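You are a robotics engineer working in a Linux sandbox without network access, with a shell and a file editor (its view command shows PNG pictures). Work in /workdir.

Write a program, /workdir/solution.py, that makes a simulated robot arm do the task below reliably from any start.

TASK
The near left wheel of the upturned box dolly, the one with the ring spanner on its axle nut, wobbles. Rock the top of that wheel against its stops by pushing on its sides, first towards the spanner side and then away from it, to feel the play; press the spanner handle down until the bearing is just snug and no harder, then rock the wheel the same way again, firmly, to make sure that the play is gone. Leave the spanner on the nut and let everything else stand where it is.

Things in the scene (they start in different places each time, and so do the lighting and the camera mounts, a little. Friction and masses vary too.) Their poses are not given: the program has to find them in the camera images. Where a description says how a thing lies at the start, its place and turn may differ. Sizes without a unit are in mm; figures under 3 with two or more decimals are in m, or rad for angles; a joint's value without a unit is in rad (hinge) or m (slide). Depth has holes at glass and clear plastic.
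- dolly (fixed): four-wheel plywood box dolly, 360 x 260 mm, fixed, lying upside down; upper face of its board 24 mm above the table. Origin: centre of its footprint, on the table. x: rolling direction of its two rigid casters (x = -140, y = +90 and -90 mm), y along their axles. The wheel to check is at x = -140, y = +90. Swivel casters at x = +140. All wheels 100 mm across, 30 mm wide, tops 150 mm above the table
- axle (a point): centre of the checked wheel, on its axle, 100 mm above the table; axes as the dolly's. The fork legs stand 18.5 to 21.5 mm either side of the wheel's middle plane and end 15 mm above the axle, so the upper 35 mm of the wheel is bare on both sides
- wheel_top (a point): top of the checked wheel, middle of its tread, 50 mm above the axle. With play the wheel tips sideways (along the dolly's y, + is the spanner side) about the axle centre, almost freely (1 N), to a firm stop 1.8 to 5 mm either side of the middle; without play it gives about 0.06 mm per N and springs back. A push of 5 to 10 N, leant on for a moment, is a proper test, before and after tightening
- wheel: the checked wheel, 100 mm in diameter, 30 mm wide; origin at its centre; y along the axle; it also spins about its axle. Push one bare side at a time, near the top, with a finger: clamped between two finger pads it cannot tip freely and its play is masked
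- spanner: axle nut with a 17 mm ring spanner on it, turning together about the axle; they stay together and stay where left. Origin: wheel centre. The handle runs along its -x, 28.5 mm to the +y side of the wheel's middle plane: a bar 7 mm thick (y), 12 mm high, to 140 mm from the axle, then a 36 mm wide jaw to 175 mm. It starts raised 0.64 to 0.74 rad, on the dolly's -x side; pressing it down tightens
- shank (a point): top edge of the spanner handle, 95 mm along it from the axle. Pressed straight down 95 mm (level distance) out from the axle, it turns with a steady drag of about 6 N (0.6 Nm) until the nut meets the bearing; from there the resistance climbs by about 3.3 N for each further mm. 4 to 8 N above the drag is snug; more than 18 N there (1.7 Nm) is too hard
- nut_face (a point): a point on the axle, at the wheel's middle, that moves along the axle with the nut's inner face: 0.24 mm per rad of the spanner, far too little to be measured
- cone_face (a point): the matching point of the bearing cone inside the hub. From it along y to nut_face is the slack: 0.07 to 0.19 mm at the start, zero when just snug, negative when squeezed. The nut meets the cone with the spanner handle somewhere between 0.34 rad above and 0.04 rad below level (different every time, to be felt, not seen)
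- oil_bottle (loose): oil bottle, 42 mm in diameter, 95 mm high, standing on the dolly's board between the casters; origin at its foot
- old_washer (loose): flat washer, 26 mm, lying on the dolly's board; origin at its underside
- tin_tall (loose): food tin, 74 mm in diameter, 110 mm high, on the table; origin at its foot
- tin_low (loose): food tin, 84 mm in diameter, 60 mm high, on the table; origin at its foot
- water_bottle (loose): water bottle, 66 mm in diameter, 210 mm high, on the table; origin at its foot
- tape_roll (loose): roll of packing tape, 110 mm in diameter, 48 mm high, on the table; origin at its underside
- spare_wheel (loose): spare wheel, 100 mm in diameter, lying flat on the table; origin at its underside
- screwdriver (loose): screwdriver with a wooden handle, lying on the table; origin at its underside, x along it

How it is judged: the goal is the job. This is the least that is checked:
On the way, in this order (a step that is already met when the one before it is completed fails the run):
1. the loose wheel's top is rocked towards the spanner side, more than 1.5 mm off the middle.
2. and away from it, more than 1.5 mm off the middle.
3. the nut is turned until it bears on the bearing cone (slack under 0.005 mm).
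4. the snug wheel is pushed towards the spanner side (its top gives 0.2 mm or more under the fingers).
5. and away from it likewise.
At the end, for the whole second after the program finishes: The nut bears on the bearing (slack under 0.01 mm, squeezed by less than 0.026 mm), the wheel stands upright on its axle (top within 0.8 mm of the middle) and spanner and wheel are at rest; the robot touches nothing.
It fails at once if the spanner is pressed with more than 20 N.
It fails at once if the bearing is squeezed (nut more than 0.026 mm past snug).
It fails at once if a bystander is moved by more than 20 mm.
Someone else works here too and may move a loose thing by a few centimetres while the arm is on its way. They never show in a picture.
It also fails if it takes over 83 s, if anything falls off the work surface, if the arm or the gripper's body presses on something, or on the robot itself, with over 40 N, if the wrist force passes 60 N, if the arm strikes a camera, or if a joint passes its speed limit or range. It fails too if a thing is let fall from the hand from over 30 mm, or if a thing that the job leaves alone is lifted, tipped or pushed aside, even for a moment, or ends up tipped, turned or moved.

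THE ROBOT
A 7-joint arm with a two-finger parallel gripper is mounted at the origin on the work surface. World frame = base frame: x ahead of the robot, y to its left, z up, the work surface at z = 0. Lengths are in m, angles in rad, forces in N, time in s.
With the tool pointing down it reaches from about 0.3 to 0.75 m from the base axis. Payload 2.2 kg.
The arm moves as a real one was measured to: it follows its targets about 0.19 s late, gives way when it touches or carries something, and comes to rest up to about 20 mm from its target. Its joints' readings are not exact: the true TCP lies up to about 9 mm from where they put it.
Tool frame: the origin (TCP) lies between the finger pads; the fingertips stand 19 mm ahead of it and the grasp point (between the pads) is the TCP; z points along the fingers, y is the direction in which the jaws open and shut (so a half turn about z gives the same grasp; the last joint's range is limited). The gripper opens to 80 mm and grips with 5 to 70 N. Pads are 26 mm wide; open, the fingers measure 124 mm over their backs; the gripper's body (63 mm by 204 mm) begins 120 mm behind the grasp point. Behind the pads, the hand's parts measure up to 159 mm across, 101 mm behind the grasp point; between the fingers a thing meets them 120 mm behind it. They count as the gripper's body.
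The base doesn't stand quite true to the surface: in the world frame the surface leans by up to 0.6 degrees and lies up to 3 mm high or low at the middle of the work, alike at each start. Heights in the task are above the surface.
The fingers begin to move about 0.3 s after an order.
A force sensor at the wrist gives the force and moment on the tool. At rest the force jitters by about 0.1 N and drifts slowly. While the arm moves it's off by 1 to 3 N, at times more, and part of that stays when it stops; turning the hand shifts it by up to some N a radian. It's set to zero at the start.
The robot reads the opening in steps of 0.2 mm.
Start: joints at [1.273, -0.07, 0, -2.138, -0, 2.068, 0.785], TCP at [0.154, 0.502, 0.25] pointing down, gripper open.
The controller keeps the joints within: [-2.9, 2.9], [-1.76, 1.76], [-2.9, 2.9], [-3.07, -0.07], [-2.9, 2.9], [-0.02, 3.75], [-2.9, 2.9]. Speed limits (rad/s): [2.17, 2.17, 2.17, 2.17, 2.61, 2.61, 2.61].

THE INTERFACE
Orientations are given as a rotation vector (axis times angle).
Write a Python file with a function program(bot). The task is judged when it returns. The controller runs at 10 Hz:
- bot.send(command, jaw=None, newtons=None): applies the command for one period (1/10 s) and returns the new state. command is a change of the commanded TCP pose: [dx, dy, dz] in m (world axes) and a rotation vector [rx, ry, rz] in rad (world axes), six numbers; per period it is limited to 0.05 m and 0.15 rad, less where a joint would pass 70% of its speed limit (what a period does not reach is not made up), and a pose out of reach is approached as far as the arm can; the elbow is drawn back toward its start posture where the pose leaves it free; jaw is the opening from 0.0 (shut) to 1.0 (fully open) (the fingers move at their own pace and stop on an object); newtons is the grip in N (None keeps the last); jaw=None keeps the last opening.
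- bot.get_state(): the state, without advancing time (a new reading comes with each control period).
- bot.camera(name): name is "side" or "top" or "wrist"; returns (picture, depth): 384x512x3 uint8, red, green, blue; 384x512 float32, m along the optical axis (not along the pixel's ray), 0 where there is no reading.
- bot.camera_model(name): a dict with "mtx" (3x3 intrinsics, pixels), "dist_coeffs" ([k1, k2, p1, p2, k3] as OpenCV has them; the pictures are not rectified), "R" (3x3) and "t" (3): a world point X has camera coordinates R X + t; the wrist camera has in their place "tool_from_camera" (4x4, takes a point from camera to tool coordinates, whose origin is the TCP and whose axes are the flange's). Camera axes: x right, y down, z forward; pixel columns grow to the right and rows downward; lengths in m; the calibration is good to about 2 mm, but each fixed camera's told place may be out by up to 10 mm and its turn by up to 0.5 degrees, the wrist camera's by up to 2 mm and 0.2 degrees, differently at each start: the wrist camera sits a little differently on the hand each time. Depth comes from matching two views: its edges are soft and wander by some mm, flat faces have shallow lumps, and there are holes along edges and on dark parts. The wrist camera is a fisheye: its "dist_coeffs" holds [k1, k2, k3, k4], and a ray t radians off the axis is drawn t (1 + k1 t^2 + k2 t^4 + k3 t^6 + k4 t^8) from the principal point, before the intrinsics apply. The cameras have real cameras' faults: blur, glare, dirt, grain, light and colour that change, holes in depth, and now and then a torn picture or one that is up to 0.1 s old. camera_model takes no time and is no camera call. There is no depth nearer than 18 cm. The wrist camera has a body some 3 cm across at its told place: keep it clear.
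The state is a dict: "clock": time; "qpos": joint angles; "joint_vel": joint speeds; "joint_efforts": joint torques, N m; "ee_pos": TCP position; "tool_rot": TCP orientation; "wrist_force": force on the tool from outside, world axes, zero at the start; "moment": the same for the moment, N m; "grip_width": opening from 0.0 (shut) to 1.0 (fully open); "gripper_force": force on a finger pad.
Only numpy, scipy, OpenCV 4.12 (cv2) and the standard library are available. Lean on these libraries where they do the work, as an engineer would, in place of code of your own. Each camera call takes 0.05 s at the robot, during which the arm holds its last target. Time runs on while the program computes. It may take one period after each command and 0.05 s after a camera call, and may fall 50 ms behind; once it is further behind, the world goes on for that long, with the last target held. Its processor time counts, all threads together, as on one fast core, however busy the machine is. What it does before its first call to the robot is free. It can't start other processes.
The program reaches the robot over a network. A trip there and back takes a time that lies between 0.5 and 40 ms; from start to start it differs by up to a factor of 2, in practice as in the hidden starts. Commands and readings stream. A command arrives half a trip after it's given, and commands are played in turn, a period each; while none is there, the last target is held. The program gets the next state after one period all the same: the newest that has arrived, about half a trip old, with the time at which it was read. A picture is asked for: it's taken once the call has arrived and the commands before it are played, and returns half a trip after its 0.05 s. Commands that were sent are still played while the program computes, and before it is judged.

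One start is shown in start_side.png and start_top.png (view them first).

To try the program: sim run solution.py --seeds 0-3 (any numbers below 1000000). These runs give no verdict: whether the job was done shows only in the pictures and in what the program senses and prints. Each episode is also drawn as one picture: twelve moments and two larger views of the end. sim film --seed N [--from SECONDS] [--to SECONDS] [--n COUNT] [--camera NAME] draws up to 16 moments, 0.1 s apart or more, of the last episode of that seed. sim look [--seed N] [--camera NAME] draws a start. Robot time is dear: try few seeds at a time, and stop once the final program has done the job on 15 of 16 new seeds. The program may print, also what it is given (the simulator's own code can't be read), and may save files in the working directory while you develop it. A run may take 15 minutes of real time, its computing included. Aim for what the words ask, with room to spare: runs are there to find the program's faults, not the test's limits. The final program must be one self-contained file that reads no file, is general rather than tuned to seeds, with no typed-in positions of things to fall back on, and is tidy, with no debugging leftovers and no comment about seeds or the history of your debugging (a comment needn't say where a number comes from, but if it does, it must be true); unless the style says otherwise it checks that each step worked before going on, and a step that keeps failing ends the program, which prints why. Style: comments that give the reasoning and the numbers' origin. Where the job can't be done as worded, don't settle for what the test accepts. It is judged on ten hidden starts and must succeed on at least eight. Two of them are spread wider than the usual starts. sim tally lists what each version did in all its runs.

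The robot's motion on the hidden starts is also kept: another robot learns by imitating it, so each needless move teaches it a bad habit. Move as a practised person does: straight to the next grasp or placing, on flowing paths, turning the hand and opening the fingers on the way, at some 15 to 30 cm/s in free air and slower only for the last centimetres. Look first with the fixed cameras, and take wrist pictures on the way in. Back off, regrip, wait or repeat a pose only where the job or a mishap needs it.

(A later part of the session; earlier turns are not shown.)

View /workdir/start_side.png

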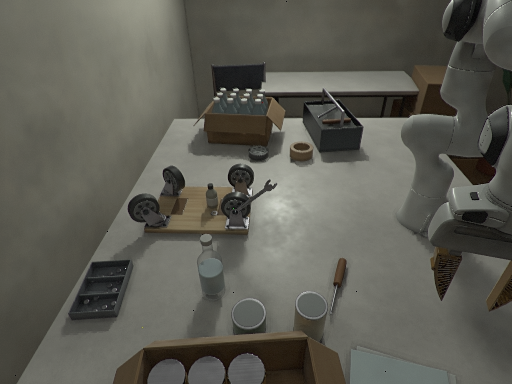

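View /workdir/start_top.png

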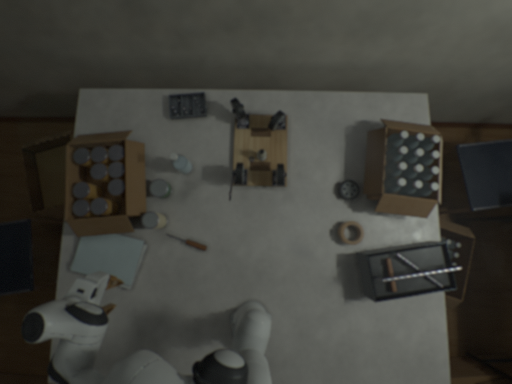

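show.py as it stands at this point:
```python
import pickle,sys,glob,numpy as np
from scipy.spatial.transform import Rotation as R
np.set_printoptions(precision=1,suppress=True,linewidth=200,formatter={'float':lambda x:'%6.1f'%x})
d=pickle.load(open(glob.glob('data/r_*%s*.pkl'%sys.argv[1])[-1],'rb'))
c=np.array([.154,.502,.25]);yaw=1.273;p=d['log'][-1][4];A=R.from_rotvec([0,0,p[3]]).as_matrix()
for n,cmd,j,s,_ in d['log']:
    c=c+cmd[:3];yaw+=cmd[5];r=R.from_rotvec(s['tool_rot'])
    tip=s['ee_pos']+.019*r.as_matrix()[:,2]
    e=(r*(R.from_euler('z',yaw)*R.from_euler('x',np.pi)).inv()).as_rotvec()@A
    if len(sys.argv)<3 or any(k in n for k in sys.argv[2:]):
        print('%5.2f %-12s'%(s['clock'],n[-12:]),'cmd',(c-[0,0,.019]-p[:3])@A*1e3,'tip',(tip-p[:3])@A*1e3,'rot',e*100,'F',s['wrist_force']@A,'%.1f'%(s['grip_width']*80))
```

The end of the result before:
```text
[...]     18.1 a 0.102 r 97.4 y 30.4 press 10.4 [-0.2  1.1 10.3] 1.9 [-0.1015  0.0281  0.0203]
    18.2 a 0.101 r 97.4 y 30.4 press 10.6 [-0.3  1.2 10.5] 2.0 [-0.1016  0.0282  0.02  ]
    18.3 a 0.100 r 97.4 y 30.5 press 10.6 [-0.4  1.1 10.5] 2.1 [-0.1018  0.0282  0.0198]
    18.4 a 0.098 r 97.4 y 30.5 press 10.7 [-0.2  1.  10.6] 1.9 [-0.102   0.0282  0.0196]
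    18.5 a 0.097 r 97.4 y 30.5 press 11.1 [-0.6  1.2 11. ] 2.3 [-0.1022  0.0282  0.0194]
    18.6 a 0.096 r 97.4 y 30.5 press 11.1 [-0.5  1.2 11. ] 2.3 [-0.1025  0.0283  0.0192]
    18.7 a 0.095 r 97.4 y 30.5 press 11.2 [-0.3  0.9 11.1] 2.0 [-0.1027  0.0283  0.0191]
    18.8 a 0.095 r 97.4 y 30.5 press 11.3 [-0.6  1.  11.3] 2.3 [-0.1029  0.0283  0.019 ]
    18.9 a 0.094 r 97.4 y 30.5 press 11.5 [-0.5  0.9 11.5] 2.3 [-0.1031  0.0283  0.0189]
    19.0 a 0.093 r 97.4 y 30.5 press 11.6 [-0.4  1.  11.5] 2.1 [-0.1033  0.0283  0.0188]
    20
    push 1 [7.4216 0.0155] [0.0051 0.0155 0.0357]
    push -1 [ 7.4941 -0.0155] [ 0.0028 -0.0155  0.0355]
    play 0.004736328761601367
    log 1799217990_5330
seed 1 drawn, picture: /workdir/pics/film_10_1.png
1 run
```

```bash
cd /workdir; python3 show.py 5330 approach rock leave to_ withdraw; sim film --seed 1 --from 5 --to 29.9 --n 16 --camera wrist
```

View /workdir/pics/film_10_1.png

```text
 0.42 approach     cmd [-284.5  514.9  134.2] tip [-287.5  517.1  127.2] rot [  -0.9    0.5    0.5] F [  -0.0    0.1   -0.1] 80.1
 0.53 approach     cmd [-280.0  507.0  138.4] tip [-287.2  517.0  127.2] rot [  -0.9    0.5    1.9] F [  -0.3    0.5    0.2] 80.1
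 0.62 approach     cmd [-273.4  495.1  144.5] tip [-284.9  515.7  127.3] rot [  -0.8    0.5    3.7] F [  -0.4    0.9   -0.4] 80.1
 0.72 approach     cmd [-264.4  478.3  152.5] tip [-279.3  511.2  129.0] rot [  -0.9    0.6    5.5] F [  -0.8    0.9   -2.1] 75.4
 0.82 approach     cmd [-253.4  456.3  162.4] tip [-270.9  501.5  133.6] rot [  -1.0    0.9    6.9] F [  -0.6    1.1   -0.9] 66.0
 0.93 approach     cmd [-241.2  431.3  172.8] tip [-260.3  486.2  141.4] rot [  -1.1    1.2    8.0] F [  -1.2    1.3   -1.4] 57.8
 1.02 approach     cmd [-229.2  406.1  182.2] tip [-247.5  465.4  151.9] rot [  -1.1    1.5    8.9] F [  -0.9    0.6   -0.2] 56.2
 1.12 approach     cmd [-217.5  380.7  190.5] tip [-233.8  440.6  163.7] rot [  -1.0    1.5    9.7] F [  -0.7    0.4   -0.4] 56.0
 1.23 approach     cmd [-205.9  355.3  197.1] tip [-220.6  414.0  175.0] rot [  -0.8    1.5   10.6] F [  -0.9    0.5    0.5] 56.0
 1.32 approach     cmd [-194.2  330.4  202.2] tip [-208.5  387.0  184.6] rot [  -0.5    1.6   11.7] F [   0.5    0.1    1.1] 56.0
 1.43 approach     cmd [-182.2  306.2  205.7] tip [-197.1  360.3  192.0] rot [  -0.3    1.6   12.8] F [   2.3    0.4   -0.5] 56.0
 1.52 approach     cmd [-169.7  282.7  208.2] tip [-185.9  334.4  197.3] rot [  -0.1    1.6   13.5] F [  -0.1   -0.1    0.8] 56.0
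 1.62 approach     cmd [-156.5  259.5  209.7] tip [-174.6  309.4  200.8] rot [   0.1    1.5   13.9] F [  -0.9    1.2   -0.8] 56.0
 1.73 approach     cmd [-142.7  236.5  210.5] tip [-162.9  285.3  203.0] rot [   0.3    1.4   14.0] F [  -1.7   -0.1   -0.0] 56.0
 1.82 approach     cmd [-128.5  213.5  210.4] tip [-150.5  261.7  204.2] rot [   0.4    1.3   14.0] F [   0.3    0.9    2.1] 56.0
 1.93 approach     cmd [-113.9  190.3  209.4] tip [-138.4  237.9  203.8] rot [   0.5    1.3   13.7] F [   0.6   -0.2    0.2] 56.0
 2.02 approach     cmd [ -99.0  167.1  207.3] tip [-127.9  213.6  202.9] rot [   0.7    1.4   13.3] F [  -0.7    0.1   -0.5] 56.0
 2.12 approach     cmd [ -83.4  144.0  203.6] tip [-118.3  189.1  201.8] rot [   0.9    1.7   12.7] F [  -1.0    1.7    0.2] 56.0
 2.23 approach     cmd [ -67.8  121.6  197.8] tip [-107.7  165.3  200.5] rot [   1.2    1.9   11.7] F [   1.5    0.5   -0.2] 56.0
 2.33 approach     cmd [ -52.7   99.8  188.9] tip [ -94.7  142.6  197.9] rot [   1.4    1.7   10.2] F [  -0.3   -0.0    1.1] 56.0
 2.42 approach     cmd [ -38.2   79.0  176.2] tip [ -80.3  120.4  192.6] rot [   1.3    1.4    8.2] F [  -1.1   -0.8    0.6] 56.0
 2.52 approach     cmd [ -26.4   62.3  161.9] tip [ -65.5   98.4  184.1] rot [   0.7    1.1    6.3] F [  -1.0    1.3    1.9] 56.0
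 2.62 approach     cmd [ -16.9   49.3  146.9] tip [ -51.6   77.2  172.1] rot [  -0.3    1.0    4.6] F [  -0.1    0.3    1.7] 56.0
 2.73 approach     cmd [  -9.5   39.5  132.1] tip [ -39.8   59.9  157.7] rot [  -0.8    1.1    2.9] F [  -0.4   -1.8    0.9] 56.0
 2.89 approach     cmd [  -3.5   32.4  118.2] tip [ -25.6   40.4  132.7] rot [  -1.3    1.8    0.2] F [  -0.8   -0.1   -0.5] 56.0
 2.99 approach     cmd [   2.1   22.8  108.0] tip [ -20.2   34.8  121.6] rot [  -1.4    2.1    0.6] F [  -1.4    0.2   -0.3] 56.0
 3.16 approach     cmd [   5.9   16.1   98.4] tip [ -12.2   25.2  106.1] rot [  -1.4    2.2    0.3] F [  -0.1   -0.6   -0.5] 56.0
 3.26 approach     cmd [   7.5   12.6   90.7] tip [  -8.9   19.4   99.3] rot [  -1.4    2.3    0.1] F [  -0.1    0.6   -0.4] 56.0
 3.36 approach     cmd [   8.8    9.4   82.9] tip [  -5.9   13.9   92.7] rot [  -1.4    2.2   -0.2] F [  -1.8    0.3   -0.1] 56.0
 3.52 approach     cmd [   9.7    6.8   75.1] tip [  -2.6    7.1   81.5] rot [  -1.5    2.3   -0.7] F [  -1.7    0.4   -0.6] 56.0
 3.62 approach     cmd [   9.9    5.5   68.8] tip [  -1.2    5.2   76.2] rot [  -1.5    2.4   -0.8] F [  -0.6   -0.1   -0.8] 56.0
 3.73 approach     cmd [   9.9    4.4   62.5] tip [   0.5    3.8   71.1] rot [  -1.6    2.4   -0.9] F [  -0.2    0.5   -0.6] 56.0
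 3.83 approach     cmd [   9.6    3.5   56.4] tip [   2.1    2.5   65.8] rot [  -1.6    2.4   -0.9] F [  -0.7    0.3   -0.3] 56.0
 3.99 approach     cmd [   9.0    2.7   50.8] tip [   3.7    0.5   56.4] rot [  -1.8    2.5   -0.9] F [  -1.5    0.4   -0.3] 56.0
 4.09 approach     cmd [   7.9    2.5   46.7] tip [   3.9   -0.4   52.0] rot [  -1.8    2.6   -0.9] F [  -0.6    0.4   -0.4] 56.0
 4.19 approach     cmd [   6.7    2.3   43.1] tip [   3.7   -0.8   47.8] rot [  -1.8    2.6   -0.9] F [  -1.0   -0.0   -0.1] 56.0
 4.29 approach     cmd [   5.7    2.3   39.9] tip [   2.9   -1.1   43.8] rot [  -1.8    2.6   -0.9] F [  -0.6    0.3    0.2] 56.0
 4.39 approach     cmd [   4.9    2.3   38.1] tip [   1.8   -1.2   40.1] rot [  -1.8    2.7   -0.9] F [  -1.1    0.3    0.4] 56.0
 4.49 rock/push    cmd [   4.9    4.8   38.1] tip [   0.8   -1.2   37.0] rot [  -1.8    2.7   -0.9] F [  -0.8    0.4    0.1] 56.0
 4.59 rock/push    cmd [   4.9    7.3   38.1] tip [   0.0   -0.5   35.1] rot [  -1.7    2.7   -0.8] F [  -0.9   -0.2   -0.1] 56.0
 4.69 rock/push    cmd [   4.9    9.8   38.1] tip [  -0.1    1.2   34.4] rot [  -1.6    2.7   -0.5] F [  -0.7   -0.5   -0.4] 56.0
 4.79 rock/push    cmd [   4.9   12.3   38.1] tip [   0.2    3.8   34.3] rot [  -1.5    2.7   -0.1] F [  -1.0    0.1    0.4] 56.0
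 4.89 rock/push    cmd [   4.9   14.8   38.1] tip [   0.5    6.5   34.1] rot [  -1.4    2.7    0.4] F [  -0.6    0.0    0.0] 56.0
 4.99 rock/push    cmd [   4.9   17.3   38.1] tip [   0.7    9.1   34.0] rot [  -1.3    2.7    0.8] F [  -1.1   -0.2    0.4] 56.0
 5.09 rock/push    cmd [   4.9   19.8   38.1] tip [   0.9   11.5   33.9] rot [  -1.2    2.7    1.3] F [  -1.0    0.3    0.3] 56.0
 5.19 rock/push    cmd [   4.9   22.3   38.1] tip [   1.1   13.8   33.8] rot [  -1.2    2.7    1.5] F [  -0.9   -0.7    1.7] 56.0
 5.29 rock/push    cmd [   4.9   24.8   38.1] tip [   1.5   15.0   33.8] rot [  -1.1    2.6    1.4] F [  -1.1   -1.2    1.5] 56.0
 5.39 rock/push    cmd [   4.9   27.3   38.1] tip [   1.8   16.3   33.8] rot [  -1.0    2.5    1.3] F [  -1.2   -2.2    1.8] 56.0
 5.49 rock/push    cmd [   4.9   29.5   38.1] tip [   2.3   16.7   33.8] rot [  -1.0    2.3    1.1] F [  -0.9   -3.6    2.3] 56.0
 5.59 rock/push    cmd [   4.9   31.2   38.1] tip [   2.4   16.9   33.8] rot [  -0.9    2.3    1.0] F [  -1.0   -4.2    2.8] 56.0
 5.69 rock/push    cmd [   4.9   32.6   38.1] tip [   2.6   17.2   33.8] rot [  -0.9    2.3    0.8] F [  -1.5   -5.3    3.2] 56.0
 5.79 rock/push    cmd [   4.9   33.6   38.1] tip [   2.7   17.3   33.8] rot [  -0.8    2.2    0.6] F [  -1.6   -5.9    3.6] 56.0
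 5.89 rock/push    cmd [   4.9   34.3   38.1] tip [   2.8   17.4   33.8] rot [  -0.8    2.2    0.5] F [  -1.7   -6.2    3.5] 56.0
 5.99 rock/push    cmd [   4.9   34.9   38.1] tip [   2.8   17.5   33.8] rot [  -0.8    2.2    0.4] F [  -2.0   -6.5    3.6] 56.0
 6.09 rock/push    cmd [   4.9   35.4   38.1] tip [   2.8   17.5   33.8] rot [  -0.8    2.2    0.4] F [  -1.6   -6.7    3.6] 56.0
 6.19 rock/push    cmd [   4.9   35.8   38.1] tip [   2.8   17.6   33.8] rot [  -0.9    2.2    0.4] F [  -1.6   -6.9    3.5] 56.0
 6.29 rock/push    cmd [   4.9   36.2   38.1] tip [   2.8   17.6   33.8] rot [  -0.9    2.2    0.4] F [  -1.7   -6.9    3.5] 56.0
 6.39 rock/push    cmd [   4.9   36.5   38.1] tip [   2.8   17.6   33.8] rot [  -1.0    2.2    0.3] F [  -1.8   -7.1    3.6] 56.0
 6.49 rock/push    cmd [   4.9   36.7   38.1] tip [   2.8   17.7   33.8] rot [  -1.0    2.2    0.3] F [  -1.8   -7.3    3.4] 56.0
 6.59 rock/push    cmd [   4.9   36.9   38.1] tip [   2.8   17.7   33.8] rot [  -1.0    2.2    0.3] F [  -1.7   -7.3    3.5] 56.0
 6.69 rock/push    cmd [   4.9   34.4   38.1] tip [   2.8   17.7   33.8] rot [  -1.1    2.2    0.3] F [  -1.7   -7.3    3.7] 56.0
 6.79 rock/push    cmd [   4.9   31.9   38.1] tip [   2.8   17.5   33.8] rot [  -1.0    2.2    0.3] F [  -1.5   -6.3    3.4] 56.0
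 6.89 rock/push    cmd [   4.9   29.4   38.1] tip [   2.8   17.3   33.8] rot [  -1.0    2.2    0.3] F [  -1.5   -5.4    3.4] 56.0
 6.99 rock/push    cmd [   4.9   26.9   38.1] tip [   2.8   17.1   33.8] rot [  -1.0    2.2    0.2] F [  -1.1   -4.2    3.1] 56.0
 7.09 rock/push    cmd [   4.9   24.4   38.1] tip [   2.8   16.8   33.7] rot [  -0.9    2.2    0.1] F [  -1.0   -3.3    2.8] 56.0
 7.19 rock/push    cmd [   4.9   21.9   38.1] tip [   2.8   16.5   33.7] rot [  -0.9    2.2    0.1] F [  -1.1   -2.2    2.5] 56.0
 7.29 rock/push    cmd [   4.9   19.4   38.1] tip [   2.8   16.2   33.7] rot [  -0.9    2.2   -0.0] F [  -0.8   -1.7    1.8] 56.0
 7.39 rock/push    cmd [   4.9   16.9   38.1] tip [   2.7   15.9   33.7] rot [  -0.8    2.2   -0.1] F [  -0.9   -0.7    1.0] 56.0
 7.49 rock/push    cmd [   4.9   14.4   38.1] tip [   2.7   15.5   33.7] rot [  -0.8    2.2   -0.2] F [  -0.9    0.2    0.3] 56.0
 7.59 rock/push    cmd [   4.9   11.9   38.1] tip [   2.5   14.6   33.5] rot [  -0.8    2.2   -0.3] F [  -1.1    0.3   -0.0] 56.0
 7.69 rock/push    cmd [   4.9    9.4   38.1] tip [   2.3   12.8   33.4] rot [  -0.8    2.2   -0.7] F [  -0.9   -0.1    0.1] 56.0
 7.79 rock/push    cmd [   4.9    6.9   38.1] tip [   2.1   10.4   33.4] rot [  -0.8    2.3   -1.0] F [  -1.1   -0.1    0.7] 56.0
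 7.89 rock/push    cmd [   4.9    4.4   38.1] tip [   1.8    7.8   33.4] rot [  -0.7    2.3   -1.2] F [  -0.7    0.2   -0.1] 56.0
 7.99 rock/push    cmd [   4.9    1.9   38.1] tip [   1.6    5.2   33.4] rot [  -0.7    2.3   -1.3] F [  -0.7    0.2    0.7] 56.0
 8.09 rock/push    cmd [   4.9   -0.6   38.1] tip [   1.4    2.7   33.4] rot [  -0.7    2.3   -1.3] F [  -0.9    0.4    0.2] 56.0
 8.19 rock/push    cmd [   4.9   -3.1   38.1] tip [   1.1    0.3   33.4] rot [  -0.7    2.3   -1.3] F [  -0.6    0.8   -0.2] 56.0
 8.29 rock/push    cmd [   4.9   -5.6   38.1] tip [   0.9   -2.1   33.4] rot [  -0.7    2.3   -1.3] F [  -1.3    0.6    0.5] 56.0
 8.39 rock/push    cmd [   4.9   -8.1   38.1] tip [   0.6   -4.5   33.4] rot [  -0.6    2.3   -1.3] F [  -0.9    0.1    0.3] 56.0
 8.49 rock/push    cmd [   4.9  -10.6   38.1] tip [   0.3   -7.0   33.4] rot [  -0.6    2.3   -1.3] F [  -0.5    0.4   -0.2] 56.0
 8.59 rock/push    cmd [   4.9  -13.1   38.1] tip [   0.0   -9.4   33.4] rot [  -0.6    2.3   -1.3] F [  -0.9    0.6   -0.1] 56.0
 8.69 rock/push    cmd [   4.9  -15.6   38.1] tip [  -0.2  -11.4   33.4] rot [  -0.6    2.3   -1.3] F [  -0.7    1.1    1.0] 56.0
 8.79 rock/push    cmd [   4.9  -18.1   38.1] tip [  -0.3  -12.6   33.4] rot [  -0.6    2.3   -1.2] F [  -0.4    1.6    0.9] 56.0
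 8.89 rock/push    cmd [   4.9  -20.6   38.1] tip [  -0.5  -14.2   33.4] rot [  -0.5    2.2   -1.2] F [  -0.8    1.3    1.1] 56.0
 8.99 rock/push    cmd [   4.9  -23.1   38.1] tip [  -0.6  -16.1   33.4] rot [  -0.5    2.2   -1.1] F [  -0.6    1.9    1.5] 56.0
 9.09 rock/push    cmd [   4.9  -25.6   38.1] tip [  -0.6  -16.8   33.5] rot [  -0.4    2.2   -1.0] F [  -0.9    3.7    1.9] 56.0
 9.19 rock/push    cmd [   4.9  -27.4   38.1] tip [  -0.6  -16.9   33.5] rot [  -0.4    2.2   -0.8] F [  -0.5    4.4    2.3] 56.0
 9.29 rock/push    cmd [   4.9  -28.9   38.1] tip [  -0.6  -17.1   33.5] rot [  -0.3    2.2   -0.8] F [  -0.5    5.4    2.0] 56.0
 9.39 rock/push    cmd [   4.9  -30.1   38.1] tip [  -0.6  -17.2   33.5] rot [  -0.1    2.1   -0.7] F [  -0.6    5.7    1.6] 56.0
 9.49 rock/push    cmd [   4.9  -31.1   38.1] tip [  -0.6  -17.3   33.5] rot [   0.0    2.1   -0.7] F [  -0.4    6.2    1.4] 56.0
 9.59 rock/push    cmd [   4.9  -32.0   38.1] tip [  -0.6  -17.4   33.5] rot [   0.2    2.1   -0.7] F [  -0.3    6.4    1.4] 56.0
 9.69 rock/push    cmd [   4.9  -32.7   38.1] tip [  -0.6  -17.4   33.5] rot [   0.3    2.1   -0.7] F [  -0.0    6.7    1.3] 56.0
 9.79 rock/push    cmd [   4.9  -33.3   38.1] tip [  -0.7  -17.5   33.5] rot [   0.3    2.1   -0.6] F [  -0.2    6.8    1.3] 56.0
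 9.89 rock/push    cmd [   4.9  -33.9   38.1] tip [  -0.7  -17.5   33.5] rot [   0.4    2.1   -0.6] F [  -0.1    7.0    1.1] 56.0
 9.99 rock/push    cmd [   4.9  -34.4   38.1] tip [  -0.7  -17.6   33.5] rot [   0.5    2.1   -0.6] F [  -0.4    7.3    0.8] 56.0
10.09 rock/push    cmd [   4.9  -34.8   38.1] tip [  -0.7  -17.6   33.5] rot [   0.5    2.1   -0.6] F [  -0.0    7.5    0.8] 56.0
10.19 rock/push    cmd [   4.9  -35.1   38.1] tip [  -0.7  -17.6   33.5] rot [   0.6    2.1   -0.6] F [  -0.1    7.7    0.8] 56.0
10.29 rock/push    cmd [   4.9  -35.3   38.1] tip [  -0.7  -17.6   33.4] rot [   0.6    2.0   -0.6] F [   0.1    7.6    0.7] 56.0
10.39 rock/push    cmd [   4.9  -35.6   38.1] tip [  -0.7  -17.6   33.4] rot [   0.6    2.0   -0.6] F [  -0.1    7.7    0.6] 56.0
10.49 leave_wheel  cmd [   4.9  -31.6   38.1] tip [  -0.7  -17.6   33.4] rot [   0.7    2.0   -0.6] F [  -0.1    7.7    0.6] 56.0
10.59 leave_wheel  cmd [   4.9  -27.6   38.1] tip [  -0.6  -17.3   33.4] rot [   0.7    2.0   -0.5] F [  -0.2    5.9    0.5] 56.0
10.69 leave_wheel  cmd [   4.9  -23.6   38.1] tip [  -0.6  -17.0   33.4] rot [   0.7    2.0   -0.5] F [  -0.6    4.2    0.5] 56.0
10.79 leave_wheel  cmd [   4.9  -19.6   38.1] tip [  -0.5  -16.5   33.4] rot [   0.7    2.0   -0.4] F [  -0.7    2.8    0.2] 56.0
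10.89 to_handle    cmd [   4.8  -18.5   43.0] tip [  -0.5  -16.1   33.4] rot [   0.7    2.0   -0.3] F [  -0.7    1.3   -0.2] 56.0
10.99 to_handle    cmd [   4.4  -16.1   52.7] tip [  -0.4  -15.8   33.4] rot [   0.7    2.0   -0.3] F [  -0.6    0.5   -0.3] 56.0
11.09 to_handle    cmd [   3.5  -13.4   62.2] tip [   0.5  -15.7   34.4] rot [   0.7    1.8   -0.2] F [  -1.4   -0.2   -0.4] 56.0
11.19 to_handle    cmd [   1.6   -9.9   72.4] tip [   3.2  -14.8   38.9] rot [   0.6    1.2  -14.3] F [  -1.0    0.1    0.0] 56.0
11.29 to_handle    cmd [  -2.0   -5.4   83.2] tip [   4.3  -12.0   46.9] rot [   0.6    1.0  -24.6] F [  -0.7    0.6   -0.2] 56.0
11.39 to_handle    cmd [  -7.3   -0.0   93.0] tip [   3.7   -7.7   57.5] rot [   0.7    0.9  -29.0] F [  -0.1   -0.6   -1.3] 56.0
11.49 to_handle    cmd [ -14.5    5.9  101.1] tip [   1.3   -2.9   68.9] rot [   0.8    0.8  -30.8] F [  -0.4   -0.3   -0.9] 51.3
11.59 to_handle    cmd [ -23.5   12.0  106.1] tip [  -2.2    1.8   80.5] rot [   0.9    0.9  -31.7] F [  -1.8    0.6    0.0] 42.1
11.69 to_handle    cmd [ -33.7   17.6  106.7] tip [  -6.7    6.6   90.6] rot [   0.9    0.8  -32.1] F [  -0.7    0.1   -0.6] 32.1
11.79 to_handle    cmd [ -43.8   22.2  103.6] tip [ -13.6   11.5   96.9] rot [   0.9    0.8  -32.3] F [   1.0    0.4    0.8] 22.3
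11.89 to_handle    cmd [ -52.1   25.3   99.0] tip [ -22.9   16.7   98.4] rot [   0.9    1.0  -32.4] F [  -0.2    1.3    2.0] 12.3
11.99 to_handle    cmd [ -58.9   27.3   94.0] tip [ -34.6   21.8   96.2] rot [   0.8    1.8  -32.4] F [   0.7   -1.4   -0.0] 2.9
12.09 to_handle    cmd [ -63.7   28.5   89.3] tip [ -46.3   26.1   92.1] rot [   0.7    2.9  -32.3] F [   1.1    0.3   -1.6] 0.4
12.19 to_handle    cmd [ -66.5   28.9   85.3] tip [ -55.2   28.9   87.4] rot [   0.5    3.4  -32.3] F [  -0.8    1.4    1.1] 0.4
12.29 to_handle    cmd [ -67.6   28.6   81.9] tip [ -61.4   30.2   82.6] rot [   0.6    3.4  -18.1] F [   0.4    0.1    0.3] 0.4
12.39 to_handle    cmd [ -65.9   28.1   81.1] tip [ -65.4   30.5   78.3] rot [   0.8    3.4   -8.8] F [   0.6   -0.2   -0.0] 0.4
19.09 to_wheel     cmd [-103.3   28.3    4.8] tip [ -96.3   30.5   15.0] rot [   0.6   -0.6   -1.5] F [   0.1    0.6   11.5] 0.4
19.19 to_wheel     cmd [-103.3   28.3    9.8] tip [ -96.3   30.5   15.0] rot [   0.6   -0.6   -1.5] F [   0.2    0.7   11.4] 0.4
19.29 to_wheel     cmd [-103.3   28.3   14.8] tip [ -96.1   30.5   15.3] rot [   0.6   -0.7   -1.5] F [  -0.0    0.6    8.7] 0.4
19.39 to_wheel     cmd [-103.2   28.3   19.8] tip [ -96.0   30.5   15.6] rot [   0.6   -0.7   -1.5] F [  -0.1    0.4    6.6] 0.4
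19.49 to_wheel     cmd [-102.5   28.0   29.7] tip [ -96.2   30.5   16.1] rot [   0.6   -0.7   -1.5] F [   1.0    0.4    3.9] 0.4
19.59 to_wheel     cmd [-100.0   27.3   44.3] tip [ -97.2   30.5   17.0] rot [   0.6   -0.5   12.8] F [   0.8    0.1    0.2] 0.4
19.69 to_wheel     cmd [ -95.3   25.9   59.3] tip [-100.4   29.3   20.2] rot [   0.7    0.5   23.6] F [  -1.0   -0.0   -0.6] 0.4
19.79 to_wheel     cmd [ -87.8   24.2   74.8] tip [ -99.8   27.0   29.7] rot [   0.7    1.0   28.4] F [   1.0   -1.4   -0.7] 0.4
19.89 to_wheel     cmd [ -77.8   22.2   89.0] tip [ -95.4   24.7   44.6] rot [   0.4    0.9   30.4] F [   0.1    1.1    0.0] 0.4
19.99 to_wheel     cmd [ -65.8   19.7  101.3] tip [ -88.3   22.4   61.7] rot [   0.1    0.5   31.3] F [  -1.1   -0.3   -0.0] 5.1
20.09 to_wheel     cmd [ -51.9   16.7  110.7] tip [ -79.3   20.0   78.3] rot [  -0.3    0.0   31.7] F [  -0.6    0.9   -0.7] 14.5
20.19 to_wheel     cmd [ -36.6   13.2  115.1] tip [ -69.7   17.4   93.6] rot [  -0.6   -0.5   31.9] F [  -0.9    1.3    1.7] 24.3
20.29 to_wheel     cmd [ -21.4    9.5  111.4] tip [ -58.4   14.6  105.8] rot [  -0.9   -1.1   31.9] F [  -0.3    0.6    0.5] 34.3
20.39 to_wheel     cmd [  -9.1    6.6  100.6] tip [ -45.1   11.6  112.0] rot [  -1.0   -1.6   31.9] F [  -0.6   -0.9    1.6] 44.2
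20.49 to_wheel     cmd [  -0.7    4.6   86.9] tip [ -32.3    8.8  109.9] rot [  -0.8   -1.5   31.8] F [   0.1   -0.1    0.4] 53.4
20.59 to_wheel     cmd [   4.5    3.2   74.5] tip [ -23.1    6.7  100.1] rot [  -0.2   -0.2   31.7] F [  -1.1   -1.4    0.5] 55.6
20.69 to_wheel     cmd [   8.2    2.1   63.8] tip [ -14.9    5.2   85.8] rot [   0.4    0.8   17.4] F [  -0.6   -0.3    0.9] 56.0
20.79 to_wheel     cmd [  11.0    1.1   55.2] tip [  -8.6    4.6   70.7] rot [   0.7    1.5    8.0] F [  -0.6    0.4    0.6] 56.0
20.89 to_wheel     cmd [  12.7    0.1   49.1] tip [  -4.0    4.5   57.7] rot [   0.9    2.0    4.0] F [  -1.7   -1.6   -0.7] 56.0
20.99 to_wheel     cmd [  13.4   -0.9   45.2] tip [  -0.6    4.3   48.1] rot [   1.1    2.2    2.3] F [  -0.5    0.2   -0.8] 56.0
21.09 to_wheel     cmd [  13.3   -1.9   42.9] tip [   1.6    4.0   41.8] rot [   1.2    2.3    1.6] F [  -0.7   -0.3   -0.5] 56.0
21.19 to_wheel     cmd [  12.7   -2.8   41.4] tip [   2.9    3.4   38.1] rot [   1.2    2.3    1.4] F [  -0.6    0.2   -0.7] 56.0
21.29 to_wheel     cmd [  11.8   -3.6   41.1] tip [   3.4    2.5   36.3] rot [   1.2    2.3    1.2] F [  -0.4    0.4   -0.2] 56.0
21.39 rock/push    cmd [  11.8   -1.1   41.1] tip [   3.5    1.4   35.7] rot [   1.2    2.3    1.0] F [  -1.0    0.1    0.1] 56.0
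21.49 rock/push    cmd [  11.8    1.4   41.1] tip [   3.6    0.9   35.7] rot [   1.2    2.3    0.9] F [  -0.9    0.2    0.0] 56.0
21.59 rock/push    cmd [  11.8    3.9   41.1] tip [   3.6    0.9   35.7] rot [   1.2    2.3    0.9] F [  -0.7    0.3    0.3] 56.0
21.69 rock/push    cmd [  11.8    6.4   41.1] tip [   3.6    1.3   35.7] rot [   1.2    2.3    0.8] F [  -0.8    0.2    0.5] 56.0
21.79 rock/push    cmd [  11.8    8.9   41.1] tip [   3.8    2.9   35.7] rot [   1.2    2.3    0.8] F [  -0.5    0.3    0.2] 56.0
21.89 rock/push    cmd [  11.8   11.4   41.1] tip [   4.0    5.3   35.7] rot [   1.2    2.3    0.8] F [  -1.3   -0.2    0.2] 56.0
21.99 rock/push    cmd [  11.8   13.9   41.1] tip [   4.2    8.1   35.7] rot [   1.2    2.3    0.8] F [  -1.1   -0.1    0.0] 56.0
22.09 rock/push    cmd [  11.8   16.4   41.1] tip [   4.5   10.8   35.7] rot [   1.2    2.3    0.9] F [  -0.4    0.3    0.0] 56.0
22.19 rock/push    cmd [  11.8   18.9   41.1] tip [   4.7   13.4   35.7] rot [   1.2    2.3    0.9] F [  -0.7   -0.0   -0.1] 56.0
22.29 rock/push    cmd [  11.8   21.4   41.1] tip [   4.9   14.1   35.7] rot [   1.0    2.3    0.8] F [  -0.8   -2.3    0.5] 56.0
22.39 rock/push    cmd [  11.8   23.6   41.1] tip [   4.9   14.2   35.7] rot [   1.0    2.3    0.6] F [  -0.7   -2.9    0.5] 56.0
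22.49 rock/push    cmd [  11.8   25.4   41.1] tip [   5.0   14.5   35.7] rot [   0.8    2.3    0.6] F [  -0.9   -3.8    0.8] 56.0
22.59 rock/push    cmd [  11.8   26.9   41.1] tip [   5.0   14.7   35.7] rot [   0.6    2.3    0.5] F [  -0.8   -4.2    0.8] 56.0
22.69 rock/push    cmd [  11.8   28.2   41.1] tip [   5.0   14.8   35.7] rot [   0.4    2.3    0.5] F [  -0.9   -5.1    0.6] 56.0
22.79 rock/push    cmd [  11.8   29.2   41.1] tip [   5.1   15.0   35.7] rot [   0.2    2.3    0.5] F [  -0.8   -5.4    0.3] 56.0
22.89 rock/push    cmd [  11.8   30.0   41.1] tip [   5.1   15.1   35.7] rot [   0.1    2.3    0.5] F [  -0.6   -5.6    0.2] 56.0
22.99 rock/push    cmd [  11.8   30.8   41.1] tip [   5.1   15.2   35.7] rot [   0.0    2.3    0.4] F [  -0.7   -6.0    0.2] 56.0
23.09 rock/push    cmd [  11.8   31.5   41.1] tip [   5.1   15.2   35.7] rot [  -0.1    2.3    0.4] F [  -0.9   -6.1    0.0] 56.0
23.19 rock/push    cmd [  11.8   32.1   41.1] tip [   5.1   15.3   35.7] rot [  -0.2    2.3    0.4] F [  -0.8   -6.4    0.1] 56.0
23.29 rock/push    cmd [  11.8   32.5   41.1] tip [   5.1   15.4   35.7] rot [  -0.2    2.3    0.4] F [  -0.7   -6.7    0.2] 56.0
23.39 rock/push    cmd [  11.8   32.9   41.1] tip [   5.1   15.4   35.7] rot [  -0.3    2.3    0.4] F [  -0.9   -6.8    0.1] 56.0
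23.49 rock/push    cmd [  11.8   33.2   41.1] tip [   5.1   15.4   35.7] rot [  -0.3    2.3    0.4] F [  -0.8   -7.1    0.1] 56.0
23.59 rock/push    cmd [  11.8   33.4   41.1] tip [   5.1   15.5   35.7] rot [  -0.4    2.3    0.4] F [  -0.9   -6.9    0.1] 56.0
23.69 rock/push    cmd [  11.8   33.6   41.1] tip [   5.1   15.5   35.7] rot [  -0.4    2.3    0.4] F [  -0.8   -6.9   -0.0] 56.0
23.79 rock/push    cmd [  11.8   31.1   41.1] tip [   5.1   15.5   35.7] rot [  -0.4    2.3    0.4] F [  -0.8   -7.0    0.1] 56.0
23.89 rock/push    cmd [  11.8   28.6   41.1] tip [   5.1   15.3   35.7] rot [  -0.4    2.3    0.3] F [  -0.6   -6.0   -0.2] 56.0
23.99 rock/push    cmd [  11.8   26.1   41.1] tip [   5.1   15.0   35.7] rot [  -0.4    2.3    0.3] F [  -0.4   -4.8   -0.5] 56.0
24.09 rock/push    cmd [  11.8   23.6   41.1] tip [   5.1   14.7   35.7] rot [  -0.5    2.3    0.2] F [  -0.6   -3.9   -1.0] 56.0
24.19 rock/push    cmd [  11.8   21.1   41.1] tip [   5.0   14.4   35.6] rot [  -0.5    2.4    0.2] F [  -0.7   -3.0   -0.7] 56.0
24.29 rock/push    cmd [  11.8   18.6   41.1] tip [   5.0   14.1   35.6] rot [  -0.5    2.4    0.1] F [  -0.6   -2.0   -0.8] 56.0
24.39 rock/push    cmd [  11.8   16.1   41.1] tip [   4.9   13.8   35.6] rot [  -0.5    2.4    0.1] F [  -0.8   -0.9   -0.9] 56.0
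24.49 rock/push    cmd [  11.8   13.6   41.1] tip [   4.9   13.4   35.6] rot [  -0.5    2.4    0.0] F [  -0.4    0.1   -0.2] 56.0
24.59 rock/push    cmd [  11.8   11.1   41.1] tip [   4.9   12.9   35.6] rot [  -0.5    2.4   -0.1] F [  -0.8    0.3   -0.2] 56.0
24.69 rock/push    cmd [  11.8    8.6   41.1] tip [   4.8   11.5   35.5] rot [  -0.5    2.4   -0.3] F [  -0.6    0.6   -0.1] 56.0
24.79 rock/push    cmd [  11.8    6.1   41.1] tip [   4.6    9.5   35.5] rot [  -0.6    2.4   -0.7] F [  -0.5    0.3   -0.2] 56.0
24.89 rock/push    cmd [  11.8    3.6   41.1] tip [   4.4    7.3   35.5] rot [  -0.6    2.4   -1.0] F [  -0.7    0.1   -0.1] 56.0
24.99 rock/push    cmd [  11.8    1.1   41.1] tip [   4.2    5.1   35.5] rot [  -0.6    2.4   -1.1] F [  -0.3    0.1   -0.4] 56.0
25.09 rock/push    cmd [  11.8   -1.4   41.1] tip [   4.0    2.9   35.5] rot [  -0.7    2.4   -1.1] F [  -0.2    0.1    0.4] 56.0
25.19 rock/push    cmd [  11.8   -3.9   41.1] tip [   3.8    0.8   35.5] rot [  -0.7    2.4   -1.1] F [  -0.4    0.0    0.2] 56.0
25.29 rock/push    cmd [  11.8   -6.4   41.1] tip [   3.6   -1.4   35.5] rot [  -0.7    2.4   -1.1] F [  -0.5    0.4    0.4] 56.0
25.39 rock/push    cmd [  11.8   -8.9   41.1] tip [   3.3   -3.5   35.5] rot [  -0.8    2.4   -1.1] F [  -1.2    0.5    0.0] 56.0
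25.49 rock/push    cmd [  11.8  -11.4   41.1] tip [   3.1   -5.6   35.5] rot [  -0.8    2.4   -1.0] F [  -0.7    0.1   -0.3] 56.0
25.59 rock/push    cmd [  11.8  -13.9   41.1] tip [   2.9   -7.8   35.5] rot [  -0.8    2.4   -1.0] F [  -0.8    0.4   -0.0] 56.0
25.69 rock/push    cmd [  11.8  -16.4   41.1] tip [   2.6  -10.1   35.5] rot [  -0.8    2.4   -1.0] F [  -0.4    0.4   -0.1] 56.0
25.79 rock/push    cmd [  11.8  -18.9   41.1] tip [   2.3  -12.7   35.6] rot [  -0.8    2.4   -1.0] F [  -0.9    0.3   -0.4] 56.0
25.89 rock/push    cmd [  11.8  -21.4   41.1] tip [   2.4  -14.1   35.8] rot [  -0.7    2.4   -0.9] F [  -0.8    3.0   -0.2] 56.0
25.99 rock/push    cmd [  11.8  -23.5   41.1] tip [   2.4  -14.1   35.7] rot [  -0.7    2.4   -0.7] F [  -0.7    3.0    0.2] 56.0
26.09 rock/push    cmd [  11.8  -25.7   41.1] tip [   2.4  -14.2   35.8] rot [  -0.6    2.4   -0.6] F [  -0.4    3.5    0.1] 56.0
26.19 rock/push    cmd [  11.8  -27.7   41.1] tip [   2.5  -14.5   35.7] rot [  -0.5    2.3   -0.6] F [  -0.9    4.5   -0.1] 56.0
26.29 rock/push    cmd [  11.8  -29.3   41.1] tip [   2.5  -14.7   35.7] rot [  -0.2    2.3   -0.5] F [  -0.8    5.1    0.1] 56.0
26.39 rock/push    cmd [  11.8  -30.6   41.1] tip [   2.5  -14.8   35.7] rot [  -0.0    2.3   -0.5] F [  -1.1    5.6    0.1] 56.0
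26.49 rock/push    cmd [  11.8  -31.7   41.1] tip [   2.5  -14.9   35.6] rot [   0.1    2.3   -0.5] F [  -1.1    6.1    0.1] 56.0
26.59 rock/push    cmd [  11.8  -32.7   41.1] tip [   2.5  -15.0   35.6] rot [   0.3    2.3   -0.4] F [  -1.2    6.6    0.2] 56.0
26.69 rock/push    cmd [  11.8  -33.4   41.1] tip [   2.6  -15.1   35.6] rot [   0.4    2.3   -0.4] F [  -1.3    6.8    0.5] 56.0
26.79 rock/push    cmd [  11.8  -34.1   41.1] tip [   2.6  -15.2   35.6] rot [   0.5    2.2   -0.4] F [  -1.2    7.1    0.5] 56.0
26.89 rock/push    cmd [  11.8  -34.6   41.1] tip [   2.7  -15.3   35.5] rot [   0.6    2.2   -0.4] F [  -1.3    7.3    0.5] 56.0
26.99 rock/push    cmd [  11.8  -35.1   41.1] tip [   2.7  -15.3   35.5] rot [   0.6    2.2   -0.4] F [  -1.1    7.6    0.4] 56.0
27.09 rock/push    cmd [  11.8  -35.4   41.1] tip [   2.7  -15.4   35.5] rot [   0.7    2.2   -0.4] F [  -1.3    7.7    0.4] 56.0
27.19 rock/push    cmd [  11.8  -35.7   41.1] tip [   2.8  -15.4   35.5] rot [   0.7    2.2   -0.3] F [  -1.2    7.8    0.6] 56.0
27.29 rock/push    cmd [  11.8  -36.0   41.1] tip [   2.8  -15.5   35.5] rot [   0.8    2.2   -0.3] F [  -1.1    7.9    0.3] 56.0
27.39 rock/push    cmd [  11.8  -36.2   41.1] tip [   2.8  -15.5   35.5] rot [   0.8    2.2   -0.3] F [  -1.3    8.1    0.4] 56.2
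27.49 leave_wheel  cmd [  11.8  -32.2   41.1] tip [   2.8  -15.5   35.5] rot [   0.8    2.2   -0.3] F [  -1.4    8.1    0.3] 56.2
27.59 leave_wheel  cmd [  11.8  -28.2   41.1] tip [   2.8  -15.5   35.5] rot [   0.8    2.2   -0.3] F [  -1.3    7.7    0.3] 56.2
27.69 leave_wheel  cmd [  11.8  -24.2   41.1] tip [   2.8  -15.0   35.5] rot [   0.8    2.2   -0.3] F [  -1.3    6.1    0.2] 56.0
27.79 leave_wheel  cmd [  11.8  -20.2   41.1] tip [   2.9  -14.6   35.4] rot [   0.9    2.2   -0.2] F [  -1.3    4.6    0.2] 56.0
27.89 withdraw     cmd [  11.1  -17.1   45.0] tip [   2.9  -14.1   35.3] rot [   0.9    2.2   -0.1] F [  -1.2    3.2   -0.3] 56.0
27.99 withdraw     cmd [  10.2  -12.8   53.9] tip [   3.0  -13.8   35.3] rot [   0.9    2.2   -0.0] F [  -1.1    1.9   -0.8] 56.0
28.09 withdraw     cmd [   9.3   -9.2   68.4] tip [   4.0  -13.3   36.1] rot [   0.9    2.0    0.1] F [  -0.9    0.7   -0.9] 56.0
28.19 withdraw     cmd [   8.4   -6.7   84.0] tip [   7.2  -12.7   41.0] rot [   0.8    1.4    0.3] F [  -0.9    0.2   -1.1] 56.0
28.29 withdraw     cmd [   6.7   -4.3  100.7] tip [   9.3  -11.2   52.0] rot [   0.8    1.1    0.6] F [  -0.3   -0.6   -0.7] 56.0
28.39 withdraw     cmd [   4.9   -2.1  111.8] tip [  10.0   -9.2   67.8] rot [   0.8    0.9    0.8] F [  -0.5   -0.7   -0.2] 56.0
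28.49 withdraw     cmd [   3.2   -0.2  119.2] tip [   9.4   -7.1   85.1] rot [   0.8    0.6    0.9] F [   1.0   -0.2    1.1] 56.0
28.59 withdraw     cmd [   1.5    1.4  124.2] tip [   7.9   -4.8   99.6] rot [   0.7    0.3    1.0] F [  -0.8   -0.1    1.2] 56.0
picture: /workdir/pics/part_0_1.png
```

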